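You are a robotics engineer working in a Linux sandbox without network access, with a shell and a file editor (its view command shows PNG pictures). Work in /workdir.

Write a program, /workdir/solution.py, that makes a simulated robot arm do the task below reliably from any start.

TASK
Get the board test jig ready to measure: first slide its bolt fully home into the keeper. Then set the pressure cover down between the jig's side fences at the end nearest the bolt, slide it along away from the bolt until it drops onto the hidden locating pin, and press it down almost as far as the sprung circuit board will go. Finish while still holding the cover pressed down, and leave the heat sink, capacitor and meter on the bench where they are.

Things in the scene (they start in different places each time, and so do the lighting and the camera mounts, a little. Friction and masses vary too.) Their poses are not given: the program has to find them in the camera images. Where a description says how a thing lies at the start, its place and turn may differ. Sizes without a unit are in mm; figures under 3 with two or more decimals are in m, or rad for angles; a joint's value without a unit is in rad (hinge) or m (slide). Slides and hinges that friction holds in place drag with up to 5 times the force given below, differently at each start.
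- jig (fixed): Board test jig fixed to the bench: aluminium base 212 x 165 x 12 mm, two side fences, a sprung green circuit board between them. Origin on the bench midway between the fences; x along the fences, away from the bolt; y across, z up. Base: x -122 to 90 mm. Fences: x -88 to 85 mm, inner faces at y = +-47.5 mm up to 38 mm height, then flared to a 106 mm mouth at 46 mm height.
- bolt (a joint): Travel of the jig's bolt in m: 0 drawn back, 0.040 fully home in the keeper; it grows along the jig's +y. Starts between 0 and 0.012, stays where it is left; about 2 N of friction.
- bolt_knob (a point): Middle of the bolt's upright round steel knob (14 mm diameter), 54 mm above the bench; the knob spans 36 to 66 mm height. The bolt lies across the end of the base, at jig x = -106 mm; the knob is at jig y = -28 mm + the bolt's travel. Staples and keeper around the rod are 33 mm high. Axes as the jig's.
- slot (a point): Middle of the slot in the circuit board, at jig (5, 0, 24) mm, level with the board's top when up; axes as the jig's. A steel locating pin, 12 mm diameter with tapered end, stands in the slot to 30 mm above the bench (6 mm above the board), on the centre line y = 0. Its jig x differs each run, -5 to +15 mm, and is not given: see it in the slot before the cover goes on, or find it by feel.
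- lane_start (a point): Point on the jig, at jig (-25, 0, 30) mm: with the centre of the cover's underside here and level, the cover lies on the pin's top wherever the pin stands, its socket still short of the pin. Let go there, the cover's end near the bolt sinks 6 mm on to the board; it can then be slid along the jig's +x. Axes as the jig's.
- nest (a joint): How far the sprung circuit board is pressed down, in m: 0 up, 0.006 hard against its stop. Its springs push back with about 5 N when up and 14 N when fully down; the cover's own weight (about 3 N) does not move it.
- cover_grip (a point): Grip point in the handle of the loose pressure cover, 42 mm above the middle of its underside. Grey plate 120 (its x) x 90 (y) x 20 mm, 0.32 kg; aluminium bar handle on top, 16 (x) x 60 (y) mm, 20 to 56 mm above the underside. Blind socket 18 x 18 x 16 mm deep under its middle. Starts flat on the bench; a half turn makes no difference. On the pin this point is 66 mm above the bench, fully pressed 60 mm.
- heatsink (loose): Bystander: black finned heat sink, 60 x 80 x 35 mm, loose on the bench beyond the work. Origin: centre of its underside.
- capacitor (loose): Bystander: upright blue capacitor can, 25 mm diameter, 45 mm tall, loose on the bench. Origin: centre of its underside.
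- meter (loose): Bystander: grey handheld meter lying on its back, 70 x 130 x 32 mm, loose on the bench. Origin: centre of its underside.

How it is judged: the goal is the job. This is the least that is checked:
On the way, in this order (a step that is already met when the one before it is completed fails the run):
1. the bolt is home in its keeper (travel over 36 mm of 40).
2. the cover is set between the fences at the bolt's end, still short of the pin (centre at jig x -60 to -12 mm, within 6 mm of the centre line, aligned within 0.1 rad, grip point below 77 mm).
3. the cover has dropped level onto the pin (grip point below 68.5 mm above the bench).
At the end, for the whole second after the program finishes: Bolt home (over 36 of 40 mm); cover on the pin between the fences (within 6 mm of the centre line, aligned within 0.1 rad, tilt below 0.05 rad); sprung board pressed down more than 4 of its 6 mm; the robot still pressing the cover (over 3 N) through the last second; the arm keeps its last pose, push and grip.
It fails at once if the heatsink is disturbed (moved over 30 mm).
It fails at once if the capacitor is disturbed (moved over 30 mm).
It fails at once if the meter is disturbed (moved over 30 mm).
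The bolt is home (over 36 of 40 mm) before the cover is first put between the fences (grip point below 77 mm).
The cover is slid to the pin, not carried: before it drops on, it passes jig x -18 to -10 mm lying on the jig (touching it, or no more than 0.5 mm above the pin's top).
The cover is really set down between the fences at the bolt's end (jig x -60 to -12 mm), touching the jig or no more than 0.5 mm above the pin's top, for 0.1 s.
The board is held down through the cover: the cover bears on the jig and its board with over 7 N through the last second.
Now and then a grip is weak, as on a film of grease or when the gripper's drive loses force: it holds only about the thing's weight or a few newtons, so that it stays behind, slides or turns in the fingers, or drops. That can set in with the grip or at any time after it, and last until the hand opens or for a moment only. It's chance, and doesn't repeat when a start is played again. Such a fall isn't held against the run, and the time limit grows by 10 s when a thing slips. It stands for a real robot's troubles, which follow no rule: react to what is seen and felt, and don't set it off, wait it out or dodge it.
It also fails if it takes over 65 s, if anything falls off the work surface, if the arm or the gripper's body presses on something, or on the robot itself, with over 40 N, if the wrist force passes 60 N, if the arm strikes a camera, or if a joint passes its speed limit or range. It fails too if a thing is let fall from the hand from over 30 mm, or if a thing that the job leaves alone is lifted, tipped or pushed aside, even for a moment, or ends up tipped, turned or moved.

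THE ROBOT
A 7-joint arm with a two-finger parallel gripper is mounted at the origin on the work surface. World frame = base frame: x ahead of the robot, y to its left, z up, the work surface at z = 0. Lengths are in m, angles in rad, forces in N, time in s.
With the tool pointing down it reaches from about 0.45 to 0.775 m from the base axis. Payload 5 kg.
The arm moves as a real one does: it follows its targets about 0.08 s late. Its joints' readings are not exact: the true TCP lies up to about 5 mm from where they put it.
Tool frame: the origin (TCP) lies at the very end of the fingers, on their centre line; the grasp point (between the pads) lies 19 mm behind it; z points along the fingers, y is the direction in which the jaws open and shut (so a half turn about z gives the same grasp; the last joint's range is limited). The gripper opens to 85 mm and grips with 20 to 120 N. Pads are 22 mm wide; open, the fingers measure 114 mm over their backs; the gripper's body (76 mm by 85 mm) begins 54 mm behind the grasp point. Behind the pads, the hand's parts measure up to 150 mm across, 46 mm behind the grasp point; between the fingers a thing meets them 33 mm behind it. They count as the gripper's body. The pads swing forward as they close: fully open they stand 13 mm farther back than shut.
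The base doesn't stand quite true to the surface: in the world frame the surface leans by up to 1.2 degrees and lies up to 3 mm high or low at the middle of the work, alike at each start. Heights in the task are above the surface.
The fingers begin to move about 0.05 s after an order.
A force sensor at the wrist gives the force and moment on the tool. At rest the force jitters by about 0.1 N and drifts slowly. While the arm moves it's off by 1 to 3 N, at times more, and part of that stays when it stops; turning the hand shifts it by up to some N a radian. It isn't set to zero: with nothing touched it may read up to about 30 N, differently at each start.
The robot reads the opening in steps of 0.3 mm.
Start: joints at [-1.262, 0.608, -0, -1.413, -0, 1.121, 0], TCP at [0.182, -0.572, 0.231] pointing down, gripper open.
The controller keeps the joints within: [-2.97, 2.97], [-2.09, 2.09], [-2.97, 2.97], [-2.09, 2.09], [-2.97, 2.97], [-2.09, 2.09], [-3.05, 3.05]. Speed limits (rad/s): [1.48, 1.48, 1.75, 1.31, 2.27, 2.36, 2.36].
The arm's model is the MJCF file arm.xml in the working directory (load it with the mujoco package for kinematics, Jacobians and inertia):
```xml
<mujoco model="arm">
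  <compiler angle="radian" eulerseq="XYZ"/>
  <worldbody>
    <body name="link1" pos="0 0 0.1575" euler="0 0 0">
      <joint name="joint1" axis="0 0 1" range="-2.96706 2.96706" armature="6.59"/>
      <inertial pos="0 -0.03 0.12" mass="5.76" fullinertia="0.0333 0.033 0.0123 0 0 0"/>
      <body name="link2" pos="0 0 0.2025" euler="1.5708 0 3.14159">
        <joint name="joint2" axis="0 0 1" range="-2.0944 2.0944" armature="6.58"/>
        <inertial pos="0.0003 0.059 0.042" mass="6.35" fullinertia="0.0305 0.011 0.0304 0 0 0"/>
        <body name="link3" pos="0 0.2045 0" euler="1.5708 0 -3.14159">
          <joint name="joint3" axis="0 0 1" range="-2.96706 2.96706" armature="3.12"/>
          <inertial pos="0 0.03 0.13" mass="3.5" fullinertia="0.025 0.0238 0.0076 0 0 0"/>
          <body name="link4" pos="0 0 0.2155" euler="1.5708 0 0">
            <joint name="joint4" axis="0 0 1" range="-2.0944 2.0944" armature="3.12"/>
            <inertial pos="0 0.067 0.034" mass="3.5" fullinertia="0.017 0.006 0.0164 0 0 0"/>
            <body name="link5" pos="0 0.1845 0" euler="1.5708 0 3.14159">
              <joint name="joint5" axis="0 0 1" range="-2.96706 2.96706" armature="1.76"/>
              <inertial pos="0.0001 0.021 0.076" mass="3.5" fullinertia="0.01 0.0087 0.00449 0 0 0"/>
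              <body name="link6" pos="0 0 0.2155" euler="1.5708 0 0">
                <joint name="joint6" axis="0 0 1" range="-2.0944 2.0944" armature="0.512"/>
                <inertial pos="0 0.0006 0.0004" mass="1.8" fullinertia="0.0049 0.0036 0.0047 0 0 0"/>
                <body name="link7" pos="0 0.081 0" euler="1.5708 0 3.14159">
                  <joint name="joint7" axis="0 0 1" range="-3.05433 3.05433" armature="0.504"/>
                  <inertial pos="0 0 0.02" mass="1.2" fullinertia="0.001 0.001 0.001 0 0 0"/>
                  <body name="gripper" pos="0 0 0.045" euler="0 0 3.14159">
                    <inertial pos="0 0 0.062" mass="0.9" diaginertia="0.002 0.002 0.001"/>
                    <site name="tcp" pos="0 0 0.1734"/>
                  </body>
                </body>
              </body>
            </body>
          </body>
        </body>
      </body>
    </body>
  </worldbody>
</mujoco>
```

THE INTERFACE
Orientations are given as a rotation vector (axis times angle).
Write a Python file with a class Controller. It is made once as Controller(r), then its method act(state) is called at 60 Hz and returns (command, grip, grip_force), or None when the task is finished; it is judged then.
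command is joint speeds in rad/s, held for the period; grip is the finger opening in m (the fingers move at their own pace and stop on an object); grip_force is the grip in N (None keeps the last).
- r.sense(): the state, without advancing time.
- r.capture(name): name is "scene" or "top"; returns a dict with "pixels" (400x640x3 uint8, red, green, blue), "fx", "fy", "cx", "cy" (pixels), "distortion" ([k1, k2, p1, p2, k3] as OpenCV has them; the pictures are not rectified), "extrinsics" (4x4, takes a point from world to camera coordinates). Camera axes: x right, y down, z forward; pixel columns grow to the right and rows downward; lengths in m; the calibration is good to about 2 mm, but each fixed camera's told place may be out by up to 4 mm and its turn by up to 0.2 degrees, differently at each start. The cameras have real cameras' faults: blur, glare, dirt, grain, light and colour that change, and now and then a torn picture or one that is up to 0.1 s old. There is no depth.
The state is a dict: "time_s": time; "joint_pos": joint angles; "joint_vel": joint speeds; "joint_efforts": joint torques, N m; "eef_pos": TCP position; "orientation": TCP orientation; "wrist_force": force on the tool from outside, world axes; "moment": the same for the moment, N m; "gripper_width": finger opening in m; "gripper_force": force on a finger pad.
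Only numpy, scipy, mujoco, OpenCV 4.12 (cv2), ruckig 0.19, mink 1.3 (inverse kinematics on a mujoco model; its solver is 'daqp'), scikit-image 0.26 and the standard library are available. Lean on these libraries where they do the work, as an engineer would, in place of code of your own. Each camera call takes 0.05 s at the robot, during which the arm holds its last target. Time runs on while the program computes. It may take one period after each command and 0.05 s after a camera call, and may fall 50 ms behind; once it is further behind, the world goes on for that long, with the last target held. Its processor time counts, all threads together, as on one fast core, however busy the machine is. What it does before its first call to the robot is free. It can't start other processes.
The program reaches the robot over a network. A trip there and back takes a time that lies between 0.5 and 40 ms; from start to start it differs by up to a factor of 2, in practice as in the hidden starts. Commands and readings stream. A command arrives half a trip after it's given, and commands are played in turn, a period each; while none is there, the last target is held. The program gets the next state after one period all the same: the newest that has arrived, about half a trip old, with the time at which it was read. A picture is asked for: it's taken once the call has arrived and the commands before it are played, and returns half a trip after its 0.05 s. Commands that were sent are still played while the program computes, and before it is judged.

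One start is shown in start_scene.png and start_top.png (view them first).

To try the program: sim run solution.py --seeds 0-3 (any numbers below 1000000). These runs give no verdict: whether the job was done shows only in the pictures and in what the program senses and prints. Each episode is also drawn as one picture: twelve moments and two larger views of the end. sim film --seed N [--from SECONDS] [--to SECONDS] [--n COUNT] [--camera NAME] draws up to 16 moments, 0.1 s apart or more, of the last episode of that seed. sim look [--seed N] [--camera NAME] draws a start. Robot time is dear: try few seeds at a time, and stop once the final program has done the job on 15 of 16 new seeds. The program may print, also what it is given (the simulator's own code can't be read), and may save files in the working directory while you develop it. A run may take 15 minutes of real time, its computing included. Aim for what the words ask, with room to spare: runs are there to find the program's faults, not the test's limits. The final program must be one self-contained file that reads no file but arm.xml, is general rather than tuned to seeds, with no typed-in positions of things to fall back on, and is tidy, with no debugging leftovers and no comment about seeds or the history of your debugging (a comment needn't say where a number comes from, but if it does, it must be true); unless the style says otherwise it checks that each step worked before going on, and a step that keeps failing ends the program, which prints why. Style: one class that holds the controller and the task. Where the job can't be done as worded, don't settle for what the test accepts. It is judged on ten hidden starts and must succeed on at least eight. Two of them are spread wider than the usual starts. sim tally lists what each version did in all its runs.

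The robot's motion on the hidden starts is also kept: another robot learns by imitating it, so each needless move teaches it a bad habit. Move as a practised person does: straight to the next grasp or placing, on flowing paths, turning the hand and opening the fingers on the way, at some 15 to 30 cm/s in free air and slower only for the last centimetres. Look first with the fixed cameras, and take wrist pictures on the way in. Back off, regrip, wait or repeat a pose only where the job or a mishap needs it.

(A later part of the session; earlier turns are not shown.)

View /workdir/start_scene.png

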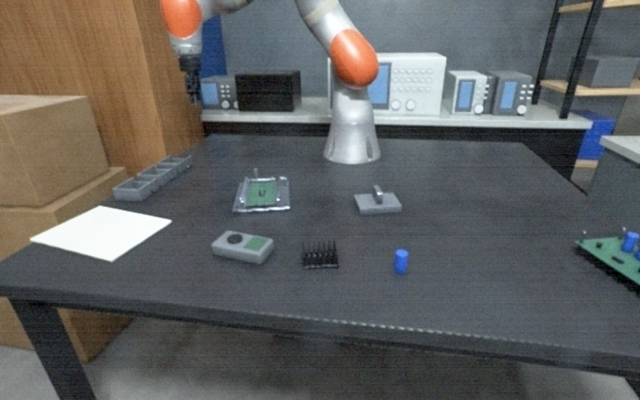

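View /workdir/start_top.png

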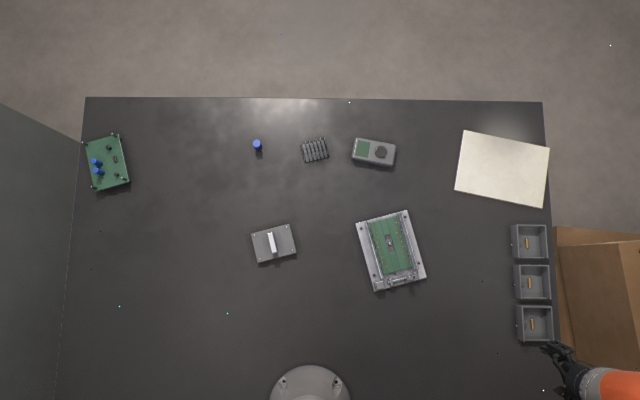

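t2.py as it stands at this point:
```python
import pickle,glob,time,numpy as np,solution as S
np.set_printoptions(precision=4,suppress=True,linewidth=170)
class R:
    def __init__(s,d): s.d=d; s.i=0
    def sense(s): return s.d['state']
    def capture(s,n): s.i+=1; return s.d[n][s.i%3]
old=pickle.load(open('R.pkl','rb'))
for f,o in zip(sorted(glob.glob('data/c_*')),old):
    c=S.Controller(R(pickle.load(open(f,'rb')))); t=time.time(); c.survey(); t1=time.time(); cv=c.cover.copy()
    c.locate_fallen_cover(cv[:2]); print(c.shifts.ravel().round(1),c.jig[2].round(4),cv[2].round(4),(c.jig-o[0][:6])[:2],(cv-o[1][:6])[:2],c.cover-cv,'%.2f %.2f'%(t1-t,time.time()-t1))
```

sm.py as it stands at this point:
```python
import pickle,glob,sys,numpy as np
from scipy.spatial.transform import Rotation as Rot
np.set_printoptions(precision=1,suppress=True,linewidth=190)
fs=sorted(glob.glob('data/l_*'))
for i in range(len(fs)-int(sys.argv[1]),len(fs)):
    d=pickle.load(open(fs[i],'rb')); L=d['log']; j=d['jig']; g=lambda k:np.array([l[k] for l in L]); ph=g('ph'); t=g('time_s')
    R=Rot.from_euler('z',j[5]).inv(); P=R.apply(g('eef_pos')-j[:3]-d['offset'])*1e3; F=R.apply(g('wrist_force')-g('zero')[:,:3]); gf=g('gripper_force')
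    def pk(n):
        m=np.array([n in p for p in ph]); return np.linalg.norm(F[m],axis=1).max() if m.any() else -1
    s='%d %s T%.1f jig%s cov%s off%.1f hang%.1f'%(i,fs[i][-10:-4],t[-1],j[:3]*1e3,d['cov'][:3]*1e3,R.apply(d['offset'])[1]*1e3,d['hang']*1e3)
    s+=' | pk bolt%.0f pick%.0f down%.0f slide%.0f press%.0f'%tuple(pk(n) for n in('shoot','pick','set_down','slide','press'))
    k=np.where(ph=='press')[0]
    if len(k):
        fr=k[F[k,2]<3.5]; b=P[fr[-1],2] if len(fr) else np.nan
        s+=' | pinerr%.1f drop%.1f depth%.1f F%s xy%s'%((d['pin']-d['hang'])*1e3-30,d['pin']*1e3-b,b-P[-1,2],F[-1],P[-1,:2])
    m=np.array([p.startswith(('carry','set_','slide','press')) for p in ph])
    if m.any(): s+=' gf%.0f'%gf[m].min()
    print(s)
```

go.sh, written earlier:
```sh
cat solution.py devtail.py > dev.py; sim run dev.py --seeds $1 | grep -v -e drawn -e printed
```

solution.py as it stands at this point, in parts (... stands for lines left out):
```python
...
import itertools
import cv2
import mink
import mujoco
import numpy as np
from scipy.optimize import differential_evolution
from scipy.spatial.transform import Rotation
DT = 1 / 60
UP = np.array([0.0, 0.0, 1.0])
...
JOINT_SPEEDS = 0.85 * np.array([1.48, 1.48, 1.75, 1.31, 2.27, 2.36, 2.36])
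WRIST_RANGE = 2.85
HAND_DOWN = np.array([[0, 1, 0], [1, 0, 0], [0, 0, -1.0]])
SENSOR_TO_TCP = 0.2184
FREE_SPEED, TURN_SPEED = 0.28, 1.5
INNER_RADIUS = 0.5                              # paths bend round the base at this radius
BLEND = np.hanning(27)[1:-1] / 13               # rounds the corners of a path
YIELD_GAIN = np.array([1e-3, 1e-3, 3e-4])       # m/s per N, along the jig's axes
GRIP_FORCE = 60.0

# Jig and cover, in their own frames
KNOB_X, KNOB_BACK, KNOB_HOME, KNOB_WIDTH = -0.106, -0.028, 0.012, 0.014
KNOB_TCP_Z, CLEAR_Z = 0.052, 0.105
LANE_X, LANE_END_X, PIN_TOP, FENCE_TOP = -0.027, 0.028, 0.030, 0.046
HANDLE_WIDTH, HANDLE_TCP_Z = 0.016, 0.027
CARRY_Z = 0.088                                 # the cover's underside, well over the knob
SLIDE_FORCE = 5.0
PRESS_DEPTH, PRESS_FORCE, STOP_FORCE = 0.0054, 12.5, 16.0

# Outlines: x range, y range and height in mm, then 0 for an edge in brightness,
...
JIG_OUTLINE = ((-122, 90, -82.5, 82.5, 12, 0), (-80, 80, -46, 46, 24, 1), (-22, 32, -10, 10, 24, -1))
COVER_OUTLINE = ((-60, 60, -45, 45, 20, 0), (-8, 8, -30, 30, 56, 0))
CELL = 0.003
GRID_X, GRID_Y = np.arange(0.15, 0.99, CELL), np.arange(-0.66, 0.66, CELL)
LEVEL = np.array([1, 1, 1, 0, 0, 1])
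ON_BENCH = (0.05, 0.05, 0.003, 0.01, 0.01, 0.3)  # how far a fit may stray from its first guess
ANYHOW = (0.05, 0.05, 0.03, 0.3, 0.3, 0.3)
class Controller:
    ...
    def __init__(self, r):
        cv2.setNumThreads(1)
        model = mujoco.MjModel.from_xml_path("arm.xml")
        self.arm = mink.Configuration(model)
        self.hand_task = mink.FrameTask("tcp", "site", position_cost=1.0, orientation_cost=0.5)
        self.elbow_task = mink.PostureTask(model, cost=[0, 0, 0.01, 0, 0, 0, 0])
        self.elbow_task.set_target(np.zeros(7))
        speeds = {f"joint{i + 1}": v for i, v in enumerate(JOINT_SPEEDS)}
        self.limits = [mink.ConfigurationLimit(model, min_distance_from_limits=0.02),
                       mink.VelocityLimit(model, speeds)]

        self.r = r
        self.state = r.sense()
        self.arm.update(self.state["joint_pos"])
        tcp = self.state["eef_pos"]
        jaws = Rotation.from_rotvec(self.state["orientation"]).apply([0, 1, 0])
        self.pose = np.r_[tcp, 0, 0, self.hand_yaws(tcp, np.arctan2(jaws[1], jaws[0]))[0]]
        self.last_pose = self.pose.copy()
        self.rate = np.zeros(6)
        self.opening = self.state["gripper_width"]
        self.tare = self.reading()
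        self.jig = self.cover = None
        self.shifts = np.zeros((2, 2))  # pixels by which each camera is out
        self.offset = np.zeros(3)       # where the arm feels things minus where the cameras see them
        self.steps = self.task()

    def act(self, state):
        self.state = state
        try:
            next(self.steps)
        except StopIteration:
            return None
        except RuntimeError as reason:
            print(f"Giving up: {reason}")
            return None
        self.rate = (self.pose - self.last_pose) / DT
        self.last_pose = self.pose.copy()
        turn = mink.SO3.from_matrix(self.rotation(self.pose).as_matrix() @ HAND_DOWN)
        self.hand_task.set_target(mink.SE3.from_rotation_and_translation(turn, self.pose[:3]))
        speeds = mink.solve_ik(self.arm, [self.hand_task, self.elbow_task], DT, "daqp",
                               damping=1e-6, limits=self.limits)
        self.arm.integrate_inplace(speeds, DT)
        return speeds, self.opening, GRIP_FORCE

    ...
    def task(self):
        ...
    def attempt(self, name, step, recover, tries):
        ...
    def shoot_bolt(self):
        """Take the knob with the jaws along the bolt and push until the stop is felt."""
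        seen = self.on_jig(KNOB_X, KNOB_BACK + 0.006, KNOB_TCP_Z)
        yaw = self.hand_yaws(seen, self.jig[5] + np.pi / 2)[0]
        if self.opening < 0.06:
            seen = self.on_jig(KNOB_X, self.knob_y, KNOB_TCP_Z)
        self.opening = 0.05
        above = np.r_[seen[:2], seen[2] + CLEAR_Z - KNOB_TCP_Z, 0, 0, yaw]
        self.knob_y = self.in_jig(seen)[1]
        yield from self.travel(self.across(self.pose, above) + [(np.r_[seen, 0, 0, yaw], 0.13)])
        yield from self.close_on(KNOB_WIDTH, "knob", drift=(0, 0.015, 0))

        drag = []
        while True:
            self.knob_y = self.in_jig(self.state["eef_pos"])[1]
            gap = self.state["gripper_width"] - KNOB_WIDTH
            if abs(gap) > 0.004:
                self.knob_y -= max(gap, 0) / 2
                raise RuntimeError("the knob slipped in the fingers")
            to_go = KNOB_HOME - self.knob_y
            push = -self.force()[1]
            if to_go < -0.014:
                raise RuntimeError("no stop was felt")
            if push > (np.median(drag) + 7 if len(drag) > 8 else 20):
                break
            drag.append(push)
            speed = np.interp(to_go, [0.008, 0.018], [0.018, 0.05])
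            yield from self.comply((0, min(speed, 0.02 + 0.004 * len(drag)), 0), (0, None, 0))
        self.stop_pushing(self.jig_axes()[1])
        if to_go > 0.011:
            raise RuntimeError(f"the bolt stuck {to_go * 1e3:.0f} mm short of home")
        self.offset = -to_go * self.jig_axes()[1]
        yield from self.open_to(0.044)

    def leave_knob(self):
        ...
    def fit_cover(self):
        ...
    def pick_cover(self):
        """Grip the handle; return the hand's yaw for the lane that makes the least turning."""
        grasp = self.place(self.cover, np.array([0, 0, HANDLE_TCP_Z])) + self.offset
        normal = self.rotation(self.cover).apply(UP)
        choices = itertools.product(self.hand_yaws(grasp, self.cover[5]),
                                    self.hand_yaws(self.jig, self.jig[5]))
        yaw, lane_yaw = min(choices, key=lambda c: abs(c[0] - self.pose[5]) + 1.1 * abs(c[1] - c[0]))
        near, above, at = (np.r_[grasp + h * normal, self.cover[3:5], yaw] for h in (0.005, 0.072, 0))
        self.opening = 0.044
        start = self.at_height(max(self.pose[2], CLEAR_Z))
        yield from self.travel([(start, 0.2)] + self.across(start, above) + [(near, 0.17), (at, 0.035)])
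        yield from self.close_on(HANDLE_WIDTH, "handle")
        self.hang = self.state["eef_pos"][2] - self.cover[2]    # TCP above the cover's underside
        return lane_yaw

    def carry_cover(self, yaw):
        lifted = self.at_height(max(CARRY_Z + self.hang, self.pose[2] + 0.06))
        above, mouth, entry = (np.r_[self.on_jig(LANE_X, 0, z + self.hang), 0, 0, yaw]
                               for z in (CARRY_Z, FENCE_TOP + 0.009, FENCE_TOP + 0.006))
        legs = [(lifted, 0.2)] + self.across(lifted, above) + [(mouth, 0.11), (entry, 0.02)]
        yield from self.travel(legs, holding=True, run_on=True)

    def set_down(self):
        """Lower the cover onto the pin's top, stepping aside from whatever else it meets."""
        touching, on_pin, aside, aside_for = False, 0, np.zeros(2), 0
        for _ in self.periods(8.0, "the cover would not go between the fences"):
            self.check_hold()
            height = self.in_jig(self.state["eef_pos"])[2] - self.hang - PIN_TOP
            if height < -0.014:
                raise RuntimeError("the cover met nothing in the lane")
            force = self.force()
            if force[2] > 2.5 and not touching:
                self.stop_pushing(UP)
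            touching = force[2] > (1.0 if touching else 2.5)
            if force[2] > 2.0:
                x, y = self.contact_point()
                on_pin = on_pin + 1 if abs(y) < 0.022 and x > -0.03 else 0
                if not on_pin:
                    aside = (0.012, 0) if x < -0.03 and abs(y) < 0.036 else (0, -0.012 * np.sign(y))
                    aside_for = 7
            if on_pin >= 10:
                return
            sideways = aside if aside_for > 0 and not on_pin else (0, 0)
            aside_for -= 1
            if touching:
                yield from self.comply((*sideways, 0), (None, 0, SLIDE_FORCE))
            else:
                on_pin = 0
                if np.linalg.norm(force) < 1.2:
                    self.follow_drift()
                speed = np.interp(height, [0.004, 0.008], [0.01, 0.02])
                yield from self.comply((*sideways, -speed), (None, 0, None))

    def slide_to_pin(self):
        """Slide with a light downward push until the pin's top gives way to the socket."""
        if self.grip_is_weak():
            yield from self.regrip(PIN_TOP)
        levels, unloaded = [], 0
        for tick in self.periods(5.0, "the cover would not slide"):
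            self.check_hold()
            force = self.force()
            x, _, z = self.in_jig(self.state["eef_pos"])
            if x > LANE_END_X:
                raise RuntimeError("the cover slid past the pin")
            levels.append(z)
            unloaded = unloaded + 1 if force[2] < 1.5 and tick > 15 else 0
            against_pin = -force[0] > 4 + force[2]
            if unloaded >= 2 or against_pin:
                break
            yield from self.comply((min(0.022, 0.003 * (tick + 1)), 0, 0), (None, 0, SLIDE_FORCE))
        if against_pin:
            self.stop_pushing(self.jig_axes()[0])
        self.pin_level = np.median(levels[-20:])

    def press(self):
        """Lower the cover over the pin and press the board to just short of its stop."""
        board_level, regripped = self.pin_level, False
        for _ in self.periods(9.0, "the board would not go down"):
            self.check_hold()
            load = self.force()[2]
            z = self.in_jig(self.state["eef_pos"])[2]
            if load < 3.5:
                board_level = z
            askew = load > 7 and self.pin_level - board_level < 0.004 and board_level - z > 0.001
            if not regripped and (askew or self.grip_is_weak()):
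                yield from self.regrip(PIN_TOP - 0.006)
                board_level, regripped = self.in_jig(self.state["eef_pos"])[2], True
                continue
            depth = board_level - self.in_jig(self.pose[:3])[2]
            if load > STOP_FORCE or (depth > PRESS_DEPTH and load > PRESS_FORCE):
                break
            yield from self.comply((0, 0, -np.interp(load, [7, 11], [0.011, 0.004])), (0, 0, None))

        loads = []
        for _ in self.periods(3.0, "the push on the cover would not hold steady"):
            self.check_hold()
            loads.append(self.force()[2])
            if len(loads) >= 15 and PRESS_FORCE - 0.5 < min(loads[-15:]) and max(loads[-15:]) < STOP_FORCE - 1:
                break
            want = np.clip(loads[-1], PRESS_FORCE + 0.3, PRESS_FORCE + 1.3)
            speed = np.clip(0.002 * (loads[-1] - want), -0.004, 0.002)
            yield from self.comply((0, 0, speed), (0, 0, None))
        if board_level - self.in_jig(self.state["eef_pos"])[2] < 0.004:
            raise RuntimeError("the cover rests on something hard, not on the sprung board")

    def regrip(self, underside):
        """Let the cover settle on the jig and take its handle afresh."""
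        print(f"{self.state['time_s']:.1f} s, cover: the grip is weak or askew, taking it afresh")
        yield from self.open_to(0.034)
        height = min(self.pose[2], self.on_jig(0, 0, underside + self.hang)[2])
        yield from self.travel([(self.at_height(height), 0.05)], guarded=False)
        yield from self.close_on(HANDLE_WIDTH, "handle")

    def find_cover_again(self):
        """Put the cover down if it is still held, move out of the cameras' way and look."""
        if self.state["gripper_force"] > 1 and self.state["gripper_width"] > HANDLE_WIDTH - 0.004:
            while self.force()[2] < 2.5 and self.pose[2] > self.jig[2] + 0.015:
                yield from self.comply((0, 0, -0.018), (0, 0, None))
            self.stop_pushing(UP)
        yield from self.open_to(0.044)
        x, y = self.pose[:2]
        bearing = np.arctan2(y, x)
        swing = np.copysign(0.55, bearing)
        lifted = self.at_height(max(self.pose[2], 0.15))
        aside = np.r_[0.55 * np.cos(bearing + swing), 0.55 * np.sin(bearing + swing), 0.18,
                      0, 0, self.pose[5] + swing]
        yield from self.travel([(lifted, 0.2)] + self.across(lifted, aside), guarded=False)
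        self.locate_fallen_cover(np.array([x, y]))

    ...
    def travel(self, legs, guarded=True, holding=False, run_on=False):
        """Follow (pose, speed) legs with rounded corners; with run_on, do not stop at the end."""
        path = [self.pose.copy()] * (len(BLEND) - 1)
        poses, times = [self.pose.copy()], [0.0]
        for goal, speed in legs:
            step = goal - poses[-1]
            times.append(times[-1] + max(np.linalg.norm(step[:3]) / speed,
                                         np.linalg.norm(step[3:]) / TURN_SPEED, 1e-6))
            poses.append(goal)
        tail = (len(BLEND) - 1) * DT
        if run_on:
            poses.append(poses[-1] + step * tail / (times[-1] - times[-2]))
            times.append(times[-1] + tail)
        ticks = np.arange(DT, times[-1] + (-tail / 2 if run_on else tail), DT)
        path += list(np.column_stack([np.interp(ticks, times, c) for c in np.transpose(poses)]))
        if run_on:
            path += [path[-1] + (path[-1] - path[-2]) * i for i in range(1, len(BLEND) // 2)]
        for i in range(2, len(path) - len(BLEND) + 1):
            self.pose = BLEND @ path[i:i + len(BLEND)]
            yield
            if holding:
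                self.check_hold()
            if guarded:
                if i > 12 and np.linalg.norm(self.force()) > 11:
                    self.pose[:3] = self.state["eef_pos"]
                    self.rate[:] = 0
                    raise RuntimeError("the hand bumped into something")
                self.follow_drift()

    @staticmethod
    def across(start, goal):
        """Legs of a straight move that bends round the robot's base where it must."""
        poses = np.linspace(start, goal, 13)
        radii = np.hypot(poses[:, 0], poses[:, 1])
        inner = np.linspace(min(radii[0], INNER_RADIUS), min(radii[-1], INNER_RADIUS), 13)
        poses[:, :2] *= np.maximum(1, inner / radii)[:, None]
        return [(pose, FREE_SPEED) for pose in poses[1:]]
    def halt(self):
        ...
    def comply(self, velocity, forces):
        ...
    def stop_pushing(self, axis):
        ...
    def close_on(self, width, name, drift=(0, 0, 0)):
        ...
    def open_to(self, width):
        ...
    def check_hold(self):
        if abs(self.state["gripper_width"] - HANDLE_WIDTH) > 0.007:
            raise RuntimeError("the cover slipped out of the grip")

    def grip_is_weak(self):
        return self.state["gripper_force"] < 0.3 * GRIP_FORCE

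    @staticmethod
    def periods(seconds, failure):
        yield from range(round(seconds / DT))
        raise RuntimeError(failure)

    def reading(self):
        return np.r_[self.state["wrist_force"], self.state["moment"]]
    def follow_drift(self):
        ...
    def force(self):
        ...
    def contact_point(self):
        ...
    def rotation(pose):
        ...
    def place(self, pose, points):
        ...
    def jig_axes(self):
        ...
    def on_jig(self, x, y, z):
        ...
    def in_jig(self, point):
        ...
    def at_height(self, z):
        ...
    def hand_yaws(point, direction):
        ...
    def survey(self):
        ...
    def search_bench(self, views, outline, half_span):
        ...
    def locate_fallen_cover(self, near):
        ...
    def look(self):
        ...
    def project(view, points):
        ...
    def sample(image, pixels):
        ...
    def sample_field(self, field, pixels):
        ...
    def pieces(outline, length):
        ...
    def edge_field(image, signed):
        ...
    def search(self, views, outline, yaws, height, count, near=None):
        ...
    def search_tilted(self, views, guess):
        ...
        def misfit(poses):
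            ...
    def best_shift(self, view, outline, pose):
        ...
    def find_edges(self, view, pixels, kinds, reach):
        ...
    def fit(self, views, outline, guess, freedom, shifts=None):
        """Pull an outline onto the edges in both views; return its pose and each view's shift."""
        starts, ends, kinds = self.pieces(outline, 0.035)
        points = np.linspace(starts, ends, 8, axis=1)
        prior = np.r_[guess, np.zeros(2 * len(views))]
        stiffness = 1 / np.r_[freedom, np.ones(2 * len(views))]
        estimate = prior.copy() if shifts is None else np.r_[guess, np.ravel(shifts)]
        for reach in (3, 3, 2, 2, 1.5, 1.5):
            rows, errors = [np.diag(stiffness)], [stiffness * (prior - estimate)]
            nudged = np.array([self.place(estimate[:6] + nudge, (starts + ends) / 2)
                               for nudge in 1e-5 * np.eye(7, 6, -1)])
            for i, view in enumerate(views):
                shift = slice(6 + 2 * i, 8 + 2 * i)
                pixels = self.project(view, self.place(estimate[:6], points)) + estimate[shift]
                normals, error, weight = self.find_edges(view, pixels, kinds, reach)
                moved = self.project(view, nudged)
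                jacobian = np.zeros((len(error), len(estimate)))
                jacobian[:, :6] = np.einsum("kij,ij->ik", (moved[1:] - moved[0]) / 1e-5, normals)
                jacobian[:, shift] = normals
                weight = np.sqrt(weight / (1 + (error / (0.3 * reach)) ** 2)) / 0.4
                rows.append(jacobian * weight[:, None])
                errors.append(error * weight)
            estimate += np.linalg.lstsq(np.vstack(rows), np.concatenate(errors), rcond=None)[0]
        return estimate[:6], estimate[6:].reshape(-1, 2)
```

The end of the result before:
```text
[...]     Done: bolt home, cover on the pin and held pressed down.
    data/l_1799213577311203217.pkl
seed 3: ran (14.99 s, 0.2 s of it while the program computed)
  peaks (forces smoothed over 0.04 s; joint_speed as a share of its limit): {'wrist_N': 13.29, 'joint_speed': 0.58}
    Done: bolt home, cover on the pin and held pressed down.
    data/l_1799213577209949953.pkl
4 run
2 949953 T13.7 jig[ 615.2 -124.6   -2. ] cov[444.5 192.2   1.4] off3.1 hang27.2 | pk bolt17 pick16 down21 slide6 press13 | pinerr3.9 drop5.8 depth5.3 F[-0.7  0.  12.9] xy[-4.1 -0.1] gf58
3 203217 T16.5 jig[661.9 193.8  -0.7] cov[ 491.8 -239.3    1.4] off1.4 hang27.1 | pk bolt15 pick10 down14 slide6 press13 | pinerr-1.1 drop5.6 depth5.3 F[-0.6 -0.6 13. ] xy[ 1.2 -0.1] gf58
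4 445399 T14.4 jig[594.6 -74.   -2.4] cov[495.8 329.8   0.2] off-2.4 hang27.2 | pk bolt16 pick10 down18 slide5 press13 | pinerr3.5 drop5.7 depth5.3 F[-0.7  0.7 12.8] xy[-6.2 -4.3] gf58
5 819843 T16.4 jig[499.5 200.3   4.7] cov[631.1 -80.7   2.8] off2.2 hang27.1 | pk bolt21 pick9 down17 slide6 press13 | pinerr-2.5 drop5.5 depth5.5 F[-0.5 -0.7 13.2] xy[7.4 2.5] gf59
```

```bash
cd /workdir; sed -i 's|\*\* 2)) / 0.4$|** 2))|; s/^LEVEL = .*/LEVEL = np.array([1, 1, 0, 0, 0, 1])/' solution.py; python t2.py; python pl.py 4 10 20 a; python pl.py 5 3.5 11 b; ls -t pics | head
```

View /workdir/pics/pa.png

View /workdir/pics/pb.png

```text
[-0.3 -0.2 -0.3 -0.7] 0.0 0.0 [-0.0025 -0.0001] [-0.0008 -0.0007] [-0.      0.0001  0.      0.      0.     -0.0005] 0.20 0.71
[-1.   0.9 -1.   1. ] -0.0 -0.0 [0.0029 0.0019] [ 0.0017 -0.0011] [-0.     -0.      0.      0.      0.      0.0013] 0.19 0.70
[0.4 0.3 0.4 0.8] -0.0 0.0 [-0.0004 -0.0003] [-0.0001  0.0006] [-0.     -0.0001  0.      0.      0.      0.0002] 0.19 0.70
[-0.4  0.3 -0.5  0.3] -0.0 -0.0 [-0.0005 -0.0012] [-0.0005 -0.0007] [-0.      0.      0.      0.      0.      0.0002] 0.19 0.69
[ 0.3  0.5  0.2 -0. ] -0.0 0.0 [-0.0034 -0.0006] [0.0014 0.0012] [-0.      0.0001 -0.      0.      0.     -0.0004] 0.18 0.68
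[0.1 0.4 0.1 0.4] -0.0 0.0 [-0.0003  0.0005] [0.0002 0.0003] [-0.      0.      0.      0.      0.     -0.0001] 0.19 0.69
[0.2 0.  0.1 0.2] -0.0 -0.0 [-0.  0.] [-0.0009 -0.0002] [-0.     -0.      0.      0.      0.      0.0006] 0.18 0.68
[0.3 0.6 0.2 0.5] -0.0 -0.0 [-0.003  -0.0002] [0.0009 0.0003] [-0.  0.  0.  0.  0. -0.] 0.19 0.69
[ 0.   0.8 -0.1  0.9] -0.0 -0.0 [0.0017 0.0021] [0.0003 0.    ] [ 0.0001  0.      0.     -0.      0.     -0.0005] 0.19 0.69
[0.3 0.  0.3 0. ] 0.0 0.0 [-0.0003  0.0002] [-0.0014 -0.0004] [-0.      0.      0.      0.      0.     -0.0013] 0.18 0.70
[-0.4  0.5 -0.5  0.6] -0.0 -0.0 [-0.0015 -0.0001] [-0.0008 -0.0001] [-0.     -0.      0.      0.      0.     -0.0012] 0.19 0.73
[0.6 0.6 0.5 0.4] -0.0 -0.0 [-0.0019 -0.0002] [0.0008 0.0004] [-0.     0.     0.     0.     0.    -0.002] 0.19 0.70
[0.2 0.5 0.1 0.8] -0.0 -0.0 [ 0.0041 -0.0016] [ 0.001  -0.0007] [-0.0001  0.0002  0.      0.      0.     -0.0023] 0.19 0.72
[ 0.1  0.2  0.1 -0.1] 0.0 -0.0 [-0.002   0.0001] [-0.0002  0.0002] [-0.     -0.0001  0.      0.      0.      0.0001] 0.19 0.70
pb.png
pa.png
film_20_3.png
film_20_2.png
film_20_1.png
film_20_0.png
pc.png
p.png
film_16_3.png
film_16_2.png
```

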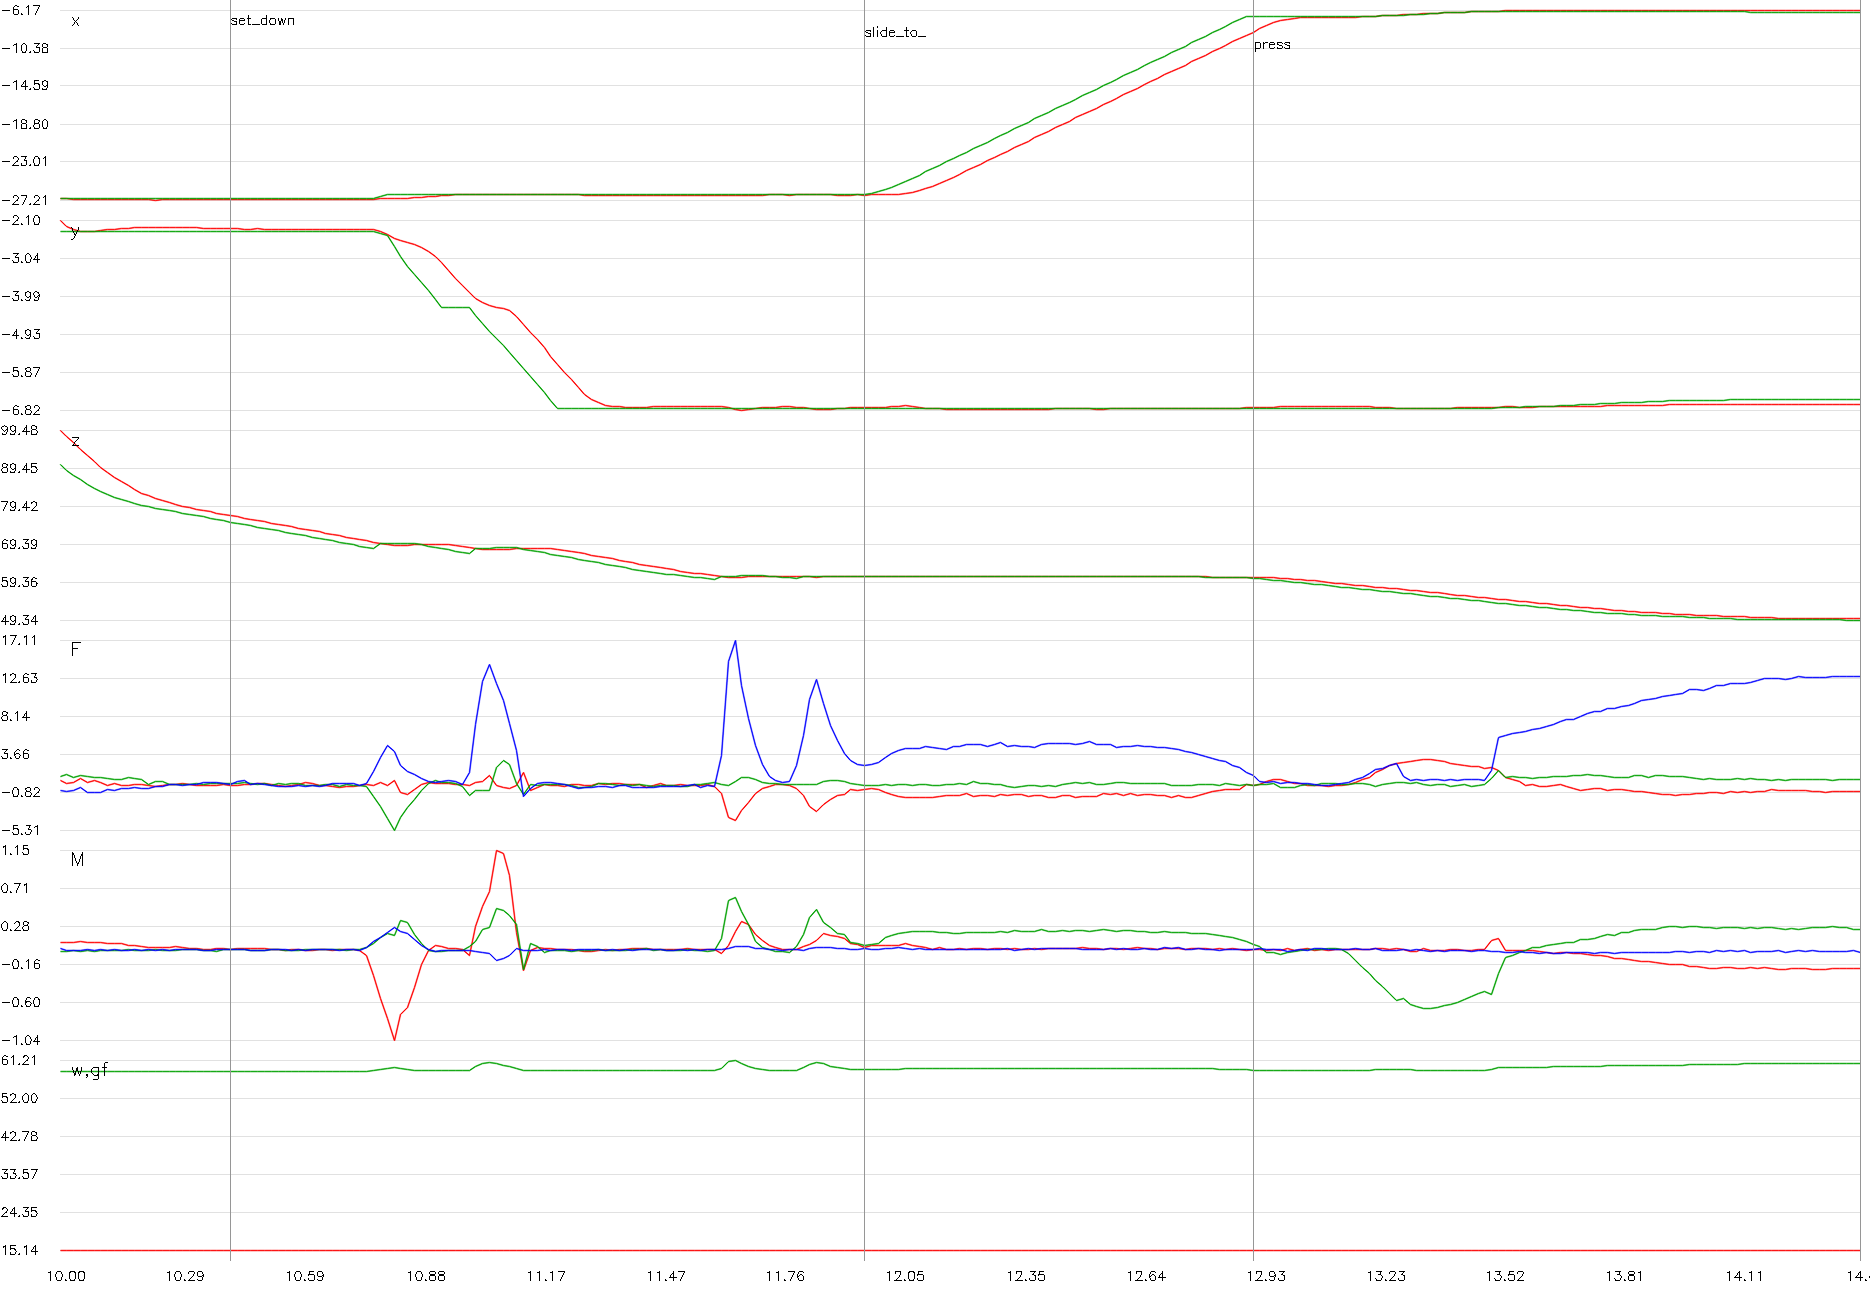

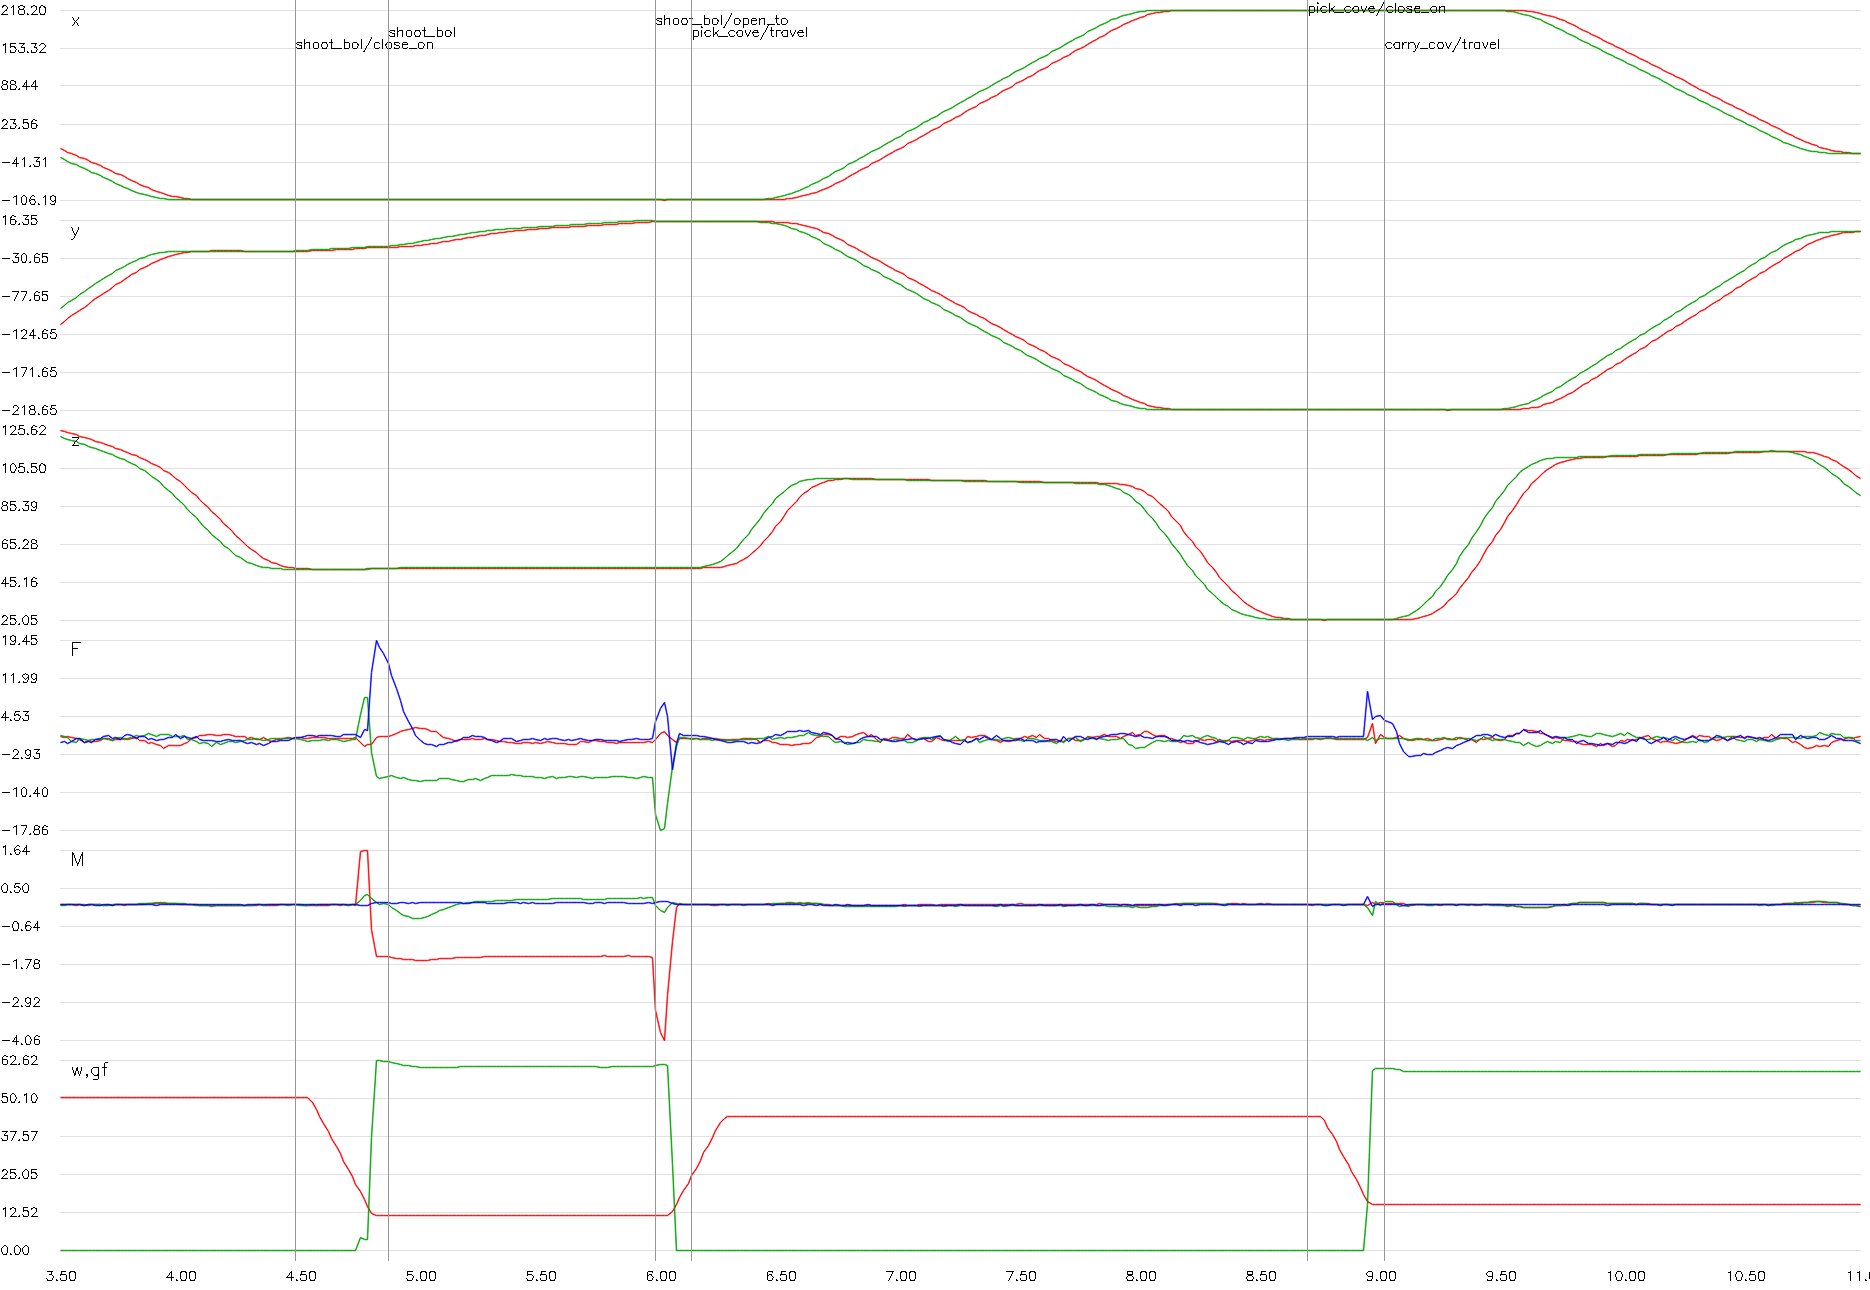

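```bash
cd /workdir; cat > ed.py <<'E'
s=open('solution.py').read()
def rep(a,b):
    global s
    assert s.count(a)==1,(s.count(a),a); s=s.replace(a,b)
def between(a,b,new):
    global s
    i=s.index(a); j=s.index(b,i); s=s[:i]+new+s[j:]
between('        path = [self.pose.copy()] * (len','    @staticmethod\n    def across','''        poses, times = [self.pose.copy()], [0.0]
        for goal, speed in legs:
            step = goal - poses[-1]
            duration = max(np.linalg.norm(step[:3]) / speed, np.linalg.norm(step[3:]) / TURN_SPEED, 1e-6)
            poses.append(goal)
            times.append(times[-1] + duration)
        span = (len(BLEND) - 1) * DT
        ticks = np.arange(2 * DT - span, times[-1] + (span / 2 if run_on else span), DT)
        if run_on:
            poses.append(poses[-1] + step * span / duration)
            times.append(times[-1] + span)
        path = np.column_stack([np.convolve(np.interp(ticks, times, column), BLEND, "valid")
                                for column in np.transpose(poses)])
        for tick, self.pose in enumerate(path):
            yield
            if holding:
                self.check_hold()
            if guarded and tick > 12:       # by then the hand has left what it was touching
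                if np.linalg.norm(self.force()) > 11:
                    self.pose[:3] = self.state["eef_pos"]
                    self.rate[:] = 0
                    raise RuntimeError("the hand bumped into something")
                self.follow_drift()

''')
between('        seen = self.on_jig(KNOB_X, KNOB_BACK','        drag = []','''        knob = self.on_jig(KNOB_X, self.knob_y, KNOB_TCP_Z)
        yaw = self.hand_yaws(knob, self.jig[5] + np.pi / 2)[0]
        above, at = np.r_[knob[:2], CLEAR_Z, 0, 0, yaw], np.r_[knob, 0, 0, yaw]
        self.opening, self.grip_force = 0.054, KNOB_GRIP
        yield from self.travel(self.across(self.pose, above) + [(at, 0.13)])
        yield from self.close_on(KNOB_WIDTH, "knob", drift=(0, 0.018, 0))

''')
rep('''        self.offset = np.zeros(3) ''','''        self.knob_y = KNOB_START        # where along the bolt the knob is taken to be
        self.hang = 0.0                 # height of the TCP over the underside of the held cover
        self.pin_level = 0.0            # height of the TCP with the cover on the pin's top
        self.offset = np.zeros(3) ''')
rep("    # TCP above the cover's underside","")
rep("KNOB_X, KNOB_BACK, KNOB_HOME, KNOB_WIDTH = -0.106, -0.028,","KNOB_X, KNOB_START, KNOB_HOME, KNOB_WIDTH = -0.106, -0.021,")
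rep("GRIP_FORCE = 60.0","KNOB_GRIP, COVER_GRIP = 35.0, 60.0")
rep("self.opening, GRIP_FORCE","self.opening, self.grip_force")
rep("0.3 * GRIP_FORCE","0.3 * self.grip_force")
rep('''self.opening = self.state["gripper_width"]''','''self.opening, self.grip_force = self.state["gripper_width"], KNOB_GRIP''')
rep('''        self.opening = 0.044
        start''','''        self.opening, self.grip_force = 0.044, COVER_GRIP
        start''')
rep('''        self.hang = self.state''','''        if self.grip_is_weak():
            yield from self.regrip(self.pose[2])
        self.hang = self.state''')
rep("self.regrip(PIN_TOP)","self.regrip(PIN_TOP + self.hang)")
rep("self.regrip(PIN_TOP - 0.006)","self.regrip(BOARD_TOP + self.hang)")
rep("LANE_X, LANE_END_X, PIN_TOP, FENCE_TOP = -0.027, 0.028, 0.030, 0.046","LANE_X, LANE_END_X = -0.027, 0.028\nBOARD_TOP, PIN_TOP, FENCE_TOP = 0.024, 0.030, 0.046")
rep('''    def regrip(self, underside):
        """Let the cover settle on the jig and take its handle afresh."""''','''    def regrip(self, height):
        """Let the cover settle on what bears it and take its handle afresh, no higher than given."""''')
rep('''        height = min(self.pose[2], self.on_jig(0, 0, underside + self.hang)[2])
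        yield from self.travel([(self.at_height(height), 0.05)], guarded=False)
''','''        if height < self.pose[2] - 0.003:
            yield from self.travel([(self.at_height(height), 0.05)], guarded=False)
''')
between('        touching, on_pin, aside','    def slide_to_pin','''        touched, on_pin, aside, aside_for = 0, 0, (0, 0), 0
        for _ in self.periods(8.0, "the cover would not go between the fences"):
            self.check_hold()
            height = self.state["eef_pos"][2] - self.hang - PIN_TOP
            if height < -0.014:
                raise RuntimeError("the cover met nothing in the lane")
            force = self.force()
            touched = touched + 1 if force[2] > (0.8 if touched else 2.5) else 0
            if touched == 1:
                self.stop_pushing(UP)
            if force[2] > 2.0:
                x, y = self.contact_point()
                on_pin = on_pin + 1 if abs(y) < 0.022 and x > -0.03 else 0
                if not on_pin:
                    on_staple = x < -0.03 and abs(y) < 0.036
                    aside, aside_for = (0.012, 0) if on_staple else (0, -0.012 * np.sign(y)), 7
            if on_pin >= 11:
                return
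            sideways = aside if aside_for > 0 and not on_pin else (0, 0)
            aside_for -= 1
            if touched:                     # the arm's lag runs out before the force is steered
                yield from self.comply((*sideways, 0), (None, 0, SLIDE_FORCE if touched > 5 else None))
            else:
                on_pin = 0
                if np.linalg.norm(force) < 1.2:
                    self.follow_drift()
                speed = np.interp(height, [0.004, 0.008], [0.01, 0.02])
                yield from self.comply((*sideways, -speed), (None, 0, None))

''')
rep('''            self.stop_pushing(self.jig_axes()[0])
''','''            self.stop_pushing(self.jig_axes()[0])
        else:                               # on to the middle of the socket while starting down
            for share in np.linspace(0.8, 0.2, 7):
                yield from self.comply((0.022 * share, 0, -0.011 * (1 - share)), (0, 0, None))
''')
rep("tick > 15","tick > 10")
s=s.replace('self.in_jig(self.state["eef_pos"])[2]','self.state["eef_pos"][2]').replace('self.in_jig(self.pose[:3])[2]','self.pose[2]')
rep("self.pose[2] > self.jig[2] + 0.015","self.pose[2] > 0.015")
open('solution.py','w').write(s)
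E
python ed.py; sh go.sh 20-27; python sm.py 8
```

```text
seed 20: ran (15.42 s, 0.18 s of it while the program computed)
  peaks (forces smoothed over 0.04 s; joint_speed as a share of its limit): {'wrist_N': 13.63, 'joint_speed': 0.5}
    Done: bolt home, cover on the pin and held pressed down.
    data/l_1799213689305349132.pkl
seed 21: ran (18.35 s, 0.19 s of it while the program computed)
  peaks (forces smoothed over 0.04 s; joint_speed as a share of its limit): {'wrist_N': 11.38, 'joint_speed': 0.64}
    Done: bolt home, cover on the pin and held pressed down.
    data/l_1799213688561003576.pkl
seed 22: ran (15.65 s, 0.19 s of it while the program computed)
  peaks (forces smoothed over 0.04 s; joint_speed as a share of its limit): {'wrist_N': 15.06, 'joint_speed': 0.49}
    Done: bolt home, cover on the pin and held pressed down.
    data/l_1799213688574296105.pkl
seed 23: ran (17.38 s, 0.21 s of it while the program computed)
  peaks (forces smoothed over 0.04 s; joint_speed as a share of its limit): {'wrist_N': 15.65, 'joint_speed': 0.55}
    Done: bolt home, cover on the pin and held pressed down.
    data/l_1799213688744490455.pkl
seed 24: ran (15.88 s, 0.17 s of it while the program computed)
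  peaks (forces smoothed over 0.04 s; joint_speed as a share of its limit): {'wrist_N': 12.67, 'joint_speed': 0.65}
    Done: bolt home, cover on the pin and held pressed down.
    data/l_1799213700832367735.pkl
seed 25: ran (18.16 s, 0.2 s of it while the program computed)
  peaks (forces smoothed over 0.04 s; joint_speed as a share of its limit): {'wrist_N': 14.44, 'joint_speed': 0.67}
    Done: bolt home, cover on the pin and held pressed down.
    data/l_1799213701370531443.pkl
seed 26: ran (15.33 s, 0.17 s of it while the program computed)
  peaks (forces smoothed over 0.04 s; joint_speed as a share of its limit): {'wrist_N': 14.86, 'joint_speed': 0.6}
    Done: bolt home, cover on the pin and held pressed down.
    data/l_1799213703916549841.pkl
seed 27: ran (15.61 s, 0.18 s of it while the program computed)
  peaks (forces smoothed over 0.04 s; joint_speed as a share of its limit): {'wrist_N': 20.04, 'joint_speed': 0.59}
    Done: bolt home, cover on the pin and held pressed down.
    data/l_1799213702357766214.pkl
8 run
6 003576 T17.1 jig[516.2 236.9   0. ] cov[ 566.9 -193.3    0. ] off1.2 hang27.1 | pk bolt16 pick13 down16 slide6 press13 | pinerr-1.8 drop5.7 depth5.4 F[-0.6 -0.5 12.8] xy[6.5 1.8] gf59
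7 296105 T14.3 jig[ 551.3 -214.4   -0. ] cov[640.  156.4  -0. ] off0.2 hang27.2 | pk bolt18 pick9 down15 slide6 press13 | pinerr2.4 drop5.5 depth5.8 F[-0.6  0.6 12.9] xy[8.2 0.2] gf59
8 490455 T16.1 jig[586.5 242.6  -0. ] cov[614.2 -70.9   0. ] off4.0 hang27.2 | pk bolt20 pick8 down14 slide6 press13 | pinerr-1.1 drop5.6 depth5.7 F[-0.6 -0.6 12.9] xy[ 1.7 -0.1] gf59
9 349132 T14.1 jig[ 542.2 -273.8   -0. ] cov[665.3  64.1  -0. ] off3.9 hang27.2 | pk bolt17 pick12 down16 slide6 press13 | pinerr2.6 drop5.6 depth5.9 F[-0.8  0.6 12.9] xy[4.9 0.3] gf59
10 367735 T14.6 jig[529.9 -67.8  -0. ] cov[554.3 263.4  -0. ] off-2.1 hang27.2 | pk bolt18 pick10 down16 slide6 press13 | pinerr1.4 drop5.7 depth5.7 F[-0.6  0.6 12.9] xy[14.8  0.1] gf59
11 531443 T16.9 jig[606.7 160.6  -0. ] cov[ 499.2 -223.     0. ] off5.4 hang27.2 | pk bolt18 pick10 down16 slide6 press13 | pinerr-2.6 drop5.8 depth5.6 F[-0.6 -0.7 13.1] xy[4.6 6.1] gf58
12 766214 T14.3 jig[ 534.9 -240.5   -0. ] cov[472.4 134.4   0. ] off2.0 hang27.1 | pk bolt24 pick9 down13 slide5 press13 | pinerr1.7 drop5.9 depth5.4 F[-0.7  0.2 12.9] xy[10.7 -0.1] gf58
13 549841 T14.0 jig[546.2  40.7  -0. ] cov[ 615.2 -222.1   -0. ] off-0.1 hang27.2 | pk bolt20 pick9 down14 slide6 press13 | pinerr2.9 drop4.1 depth5.9 F[-0.7 -0.6 13. ] xy[ 2.  -2.7] gf58
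```

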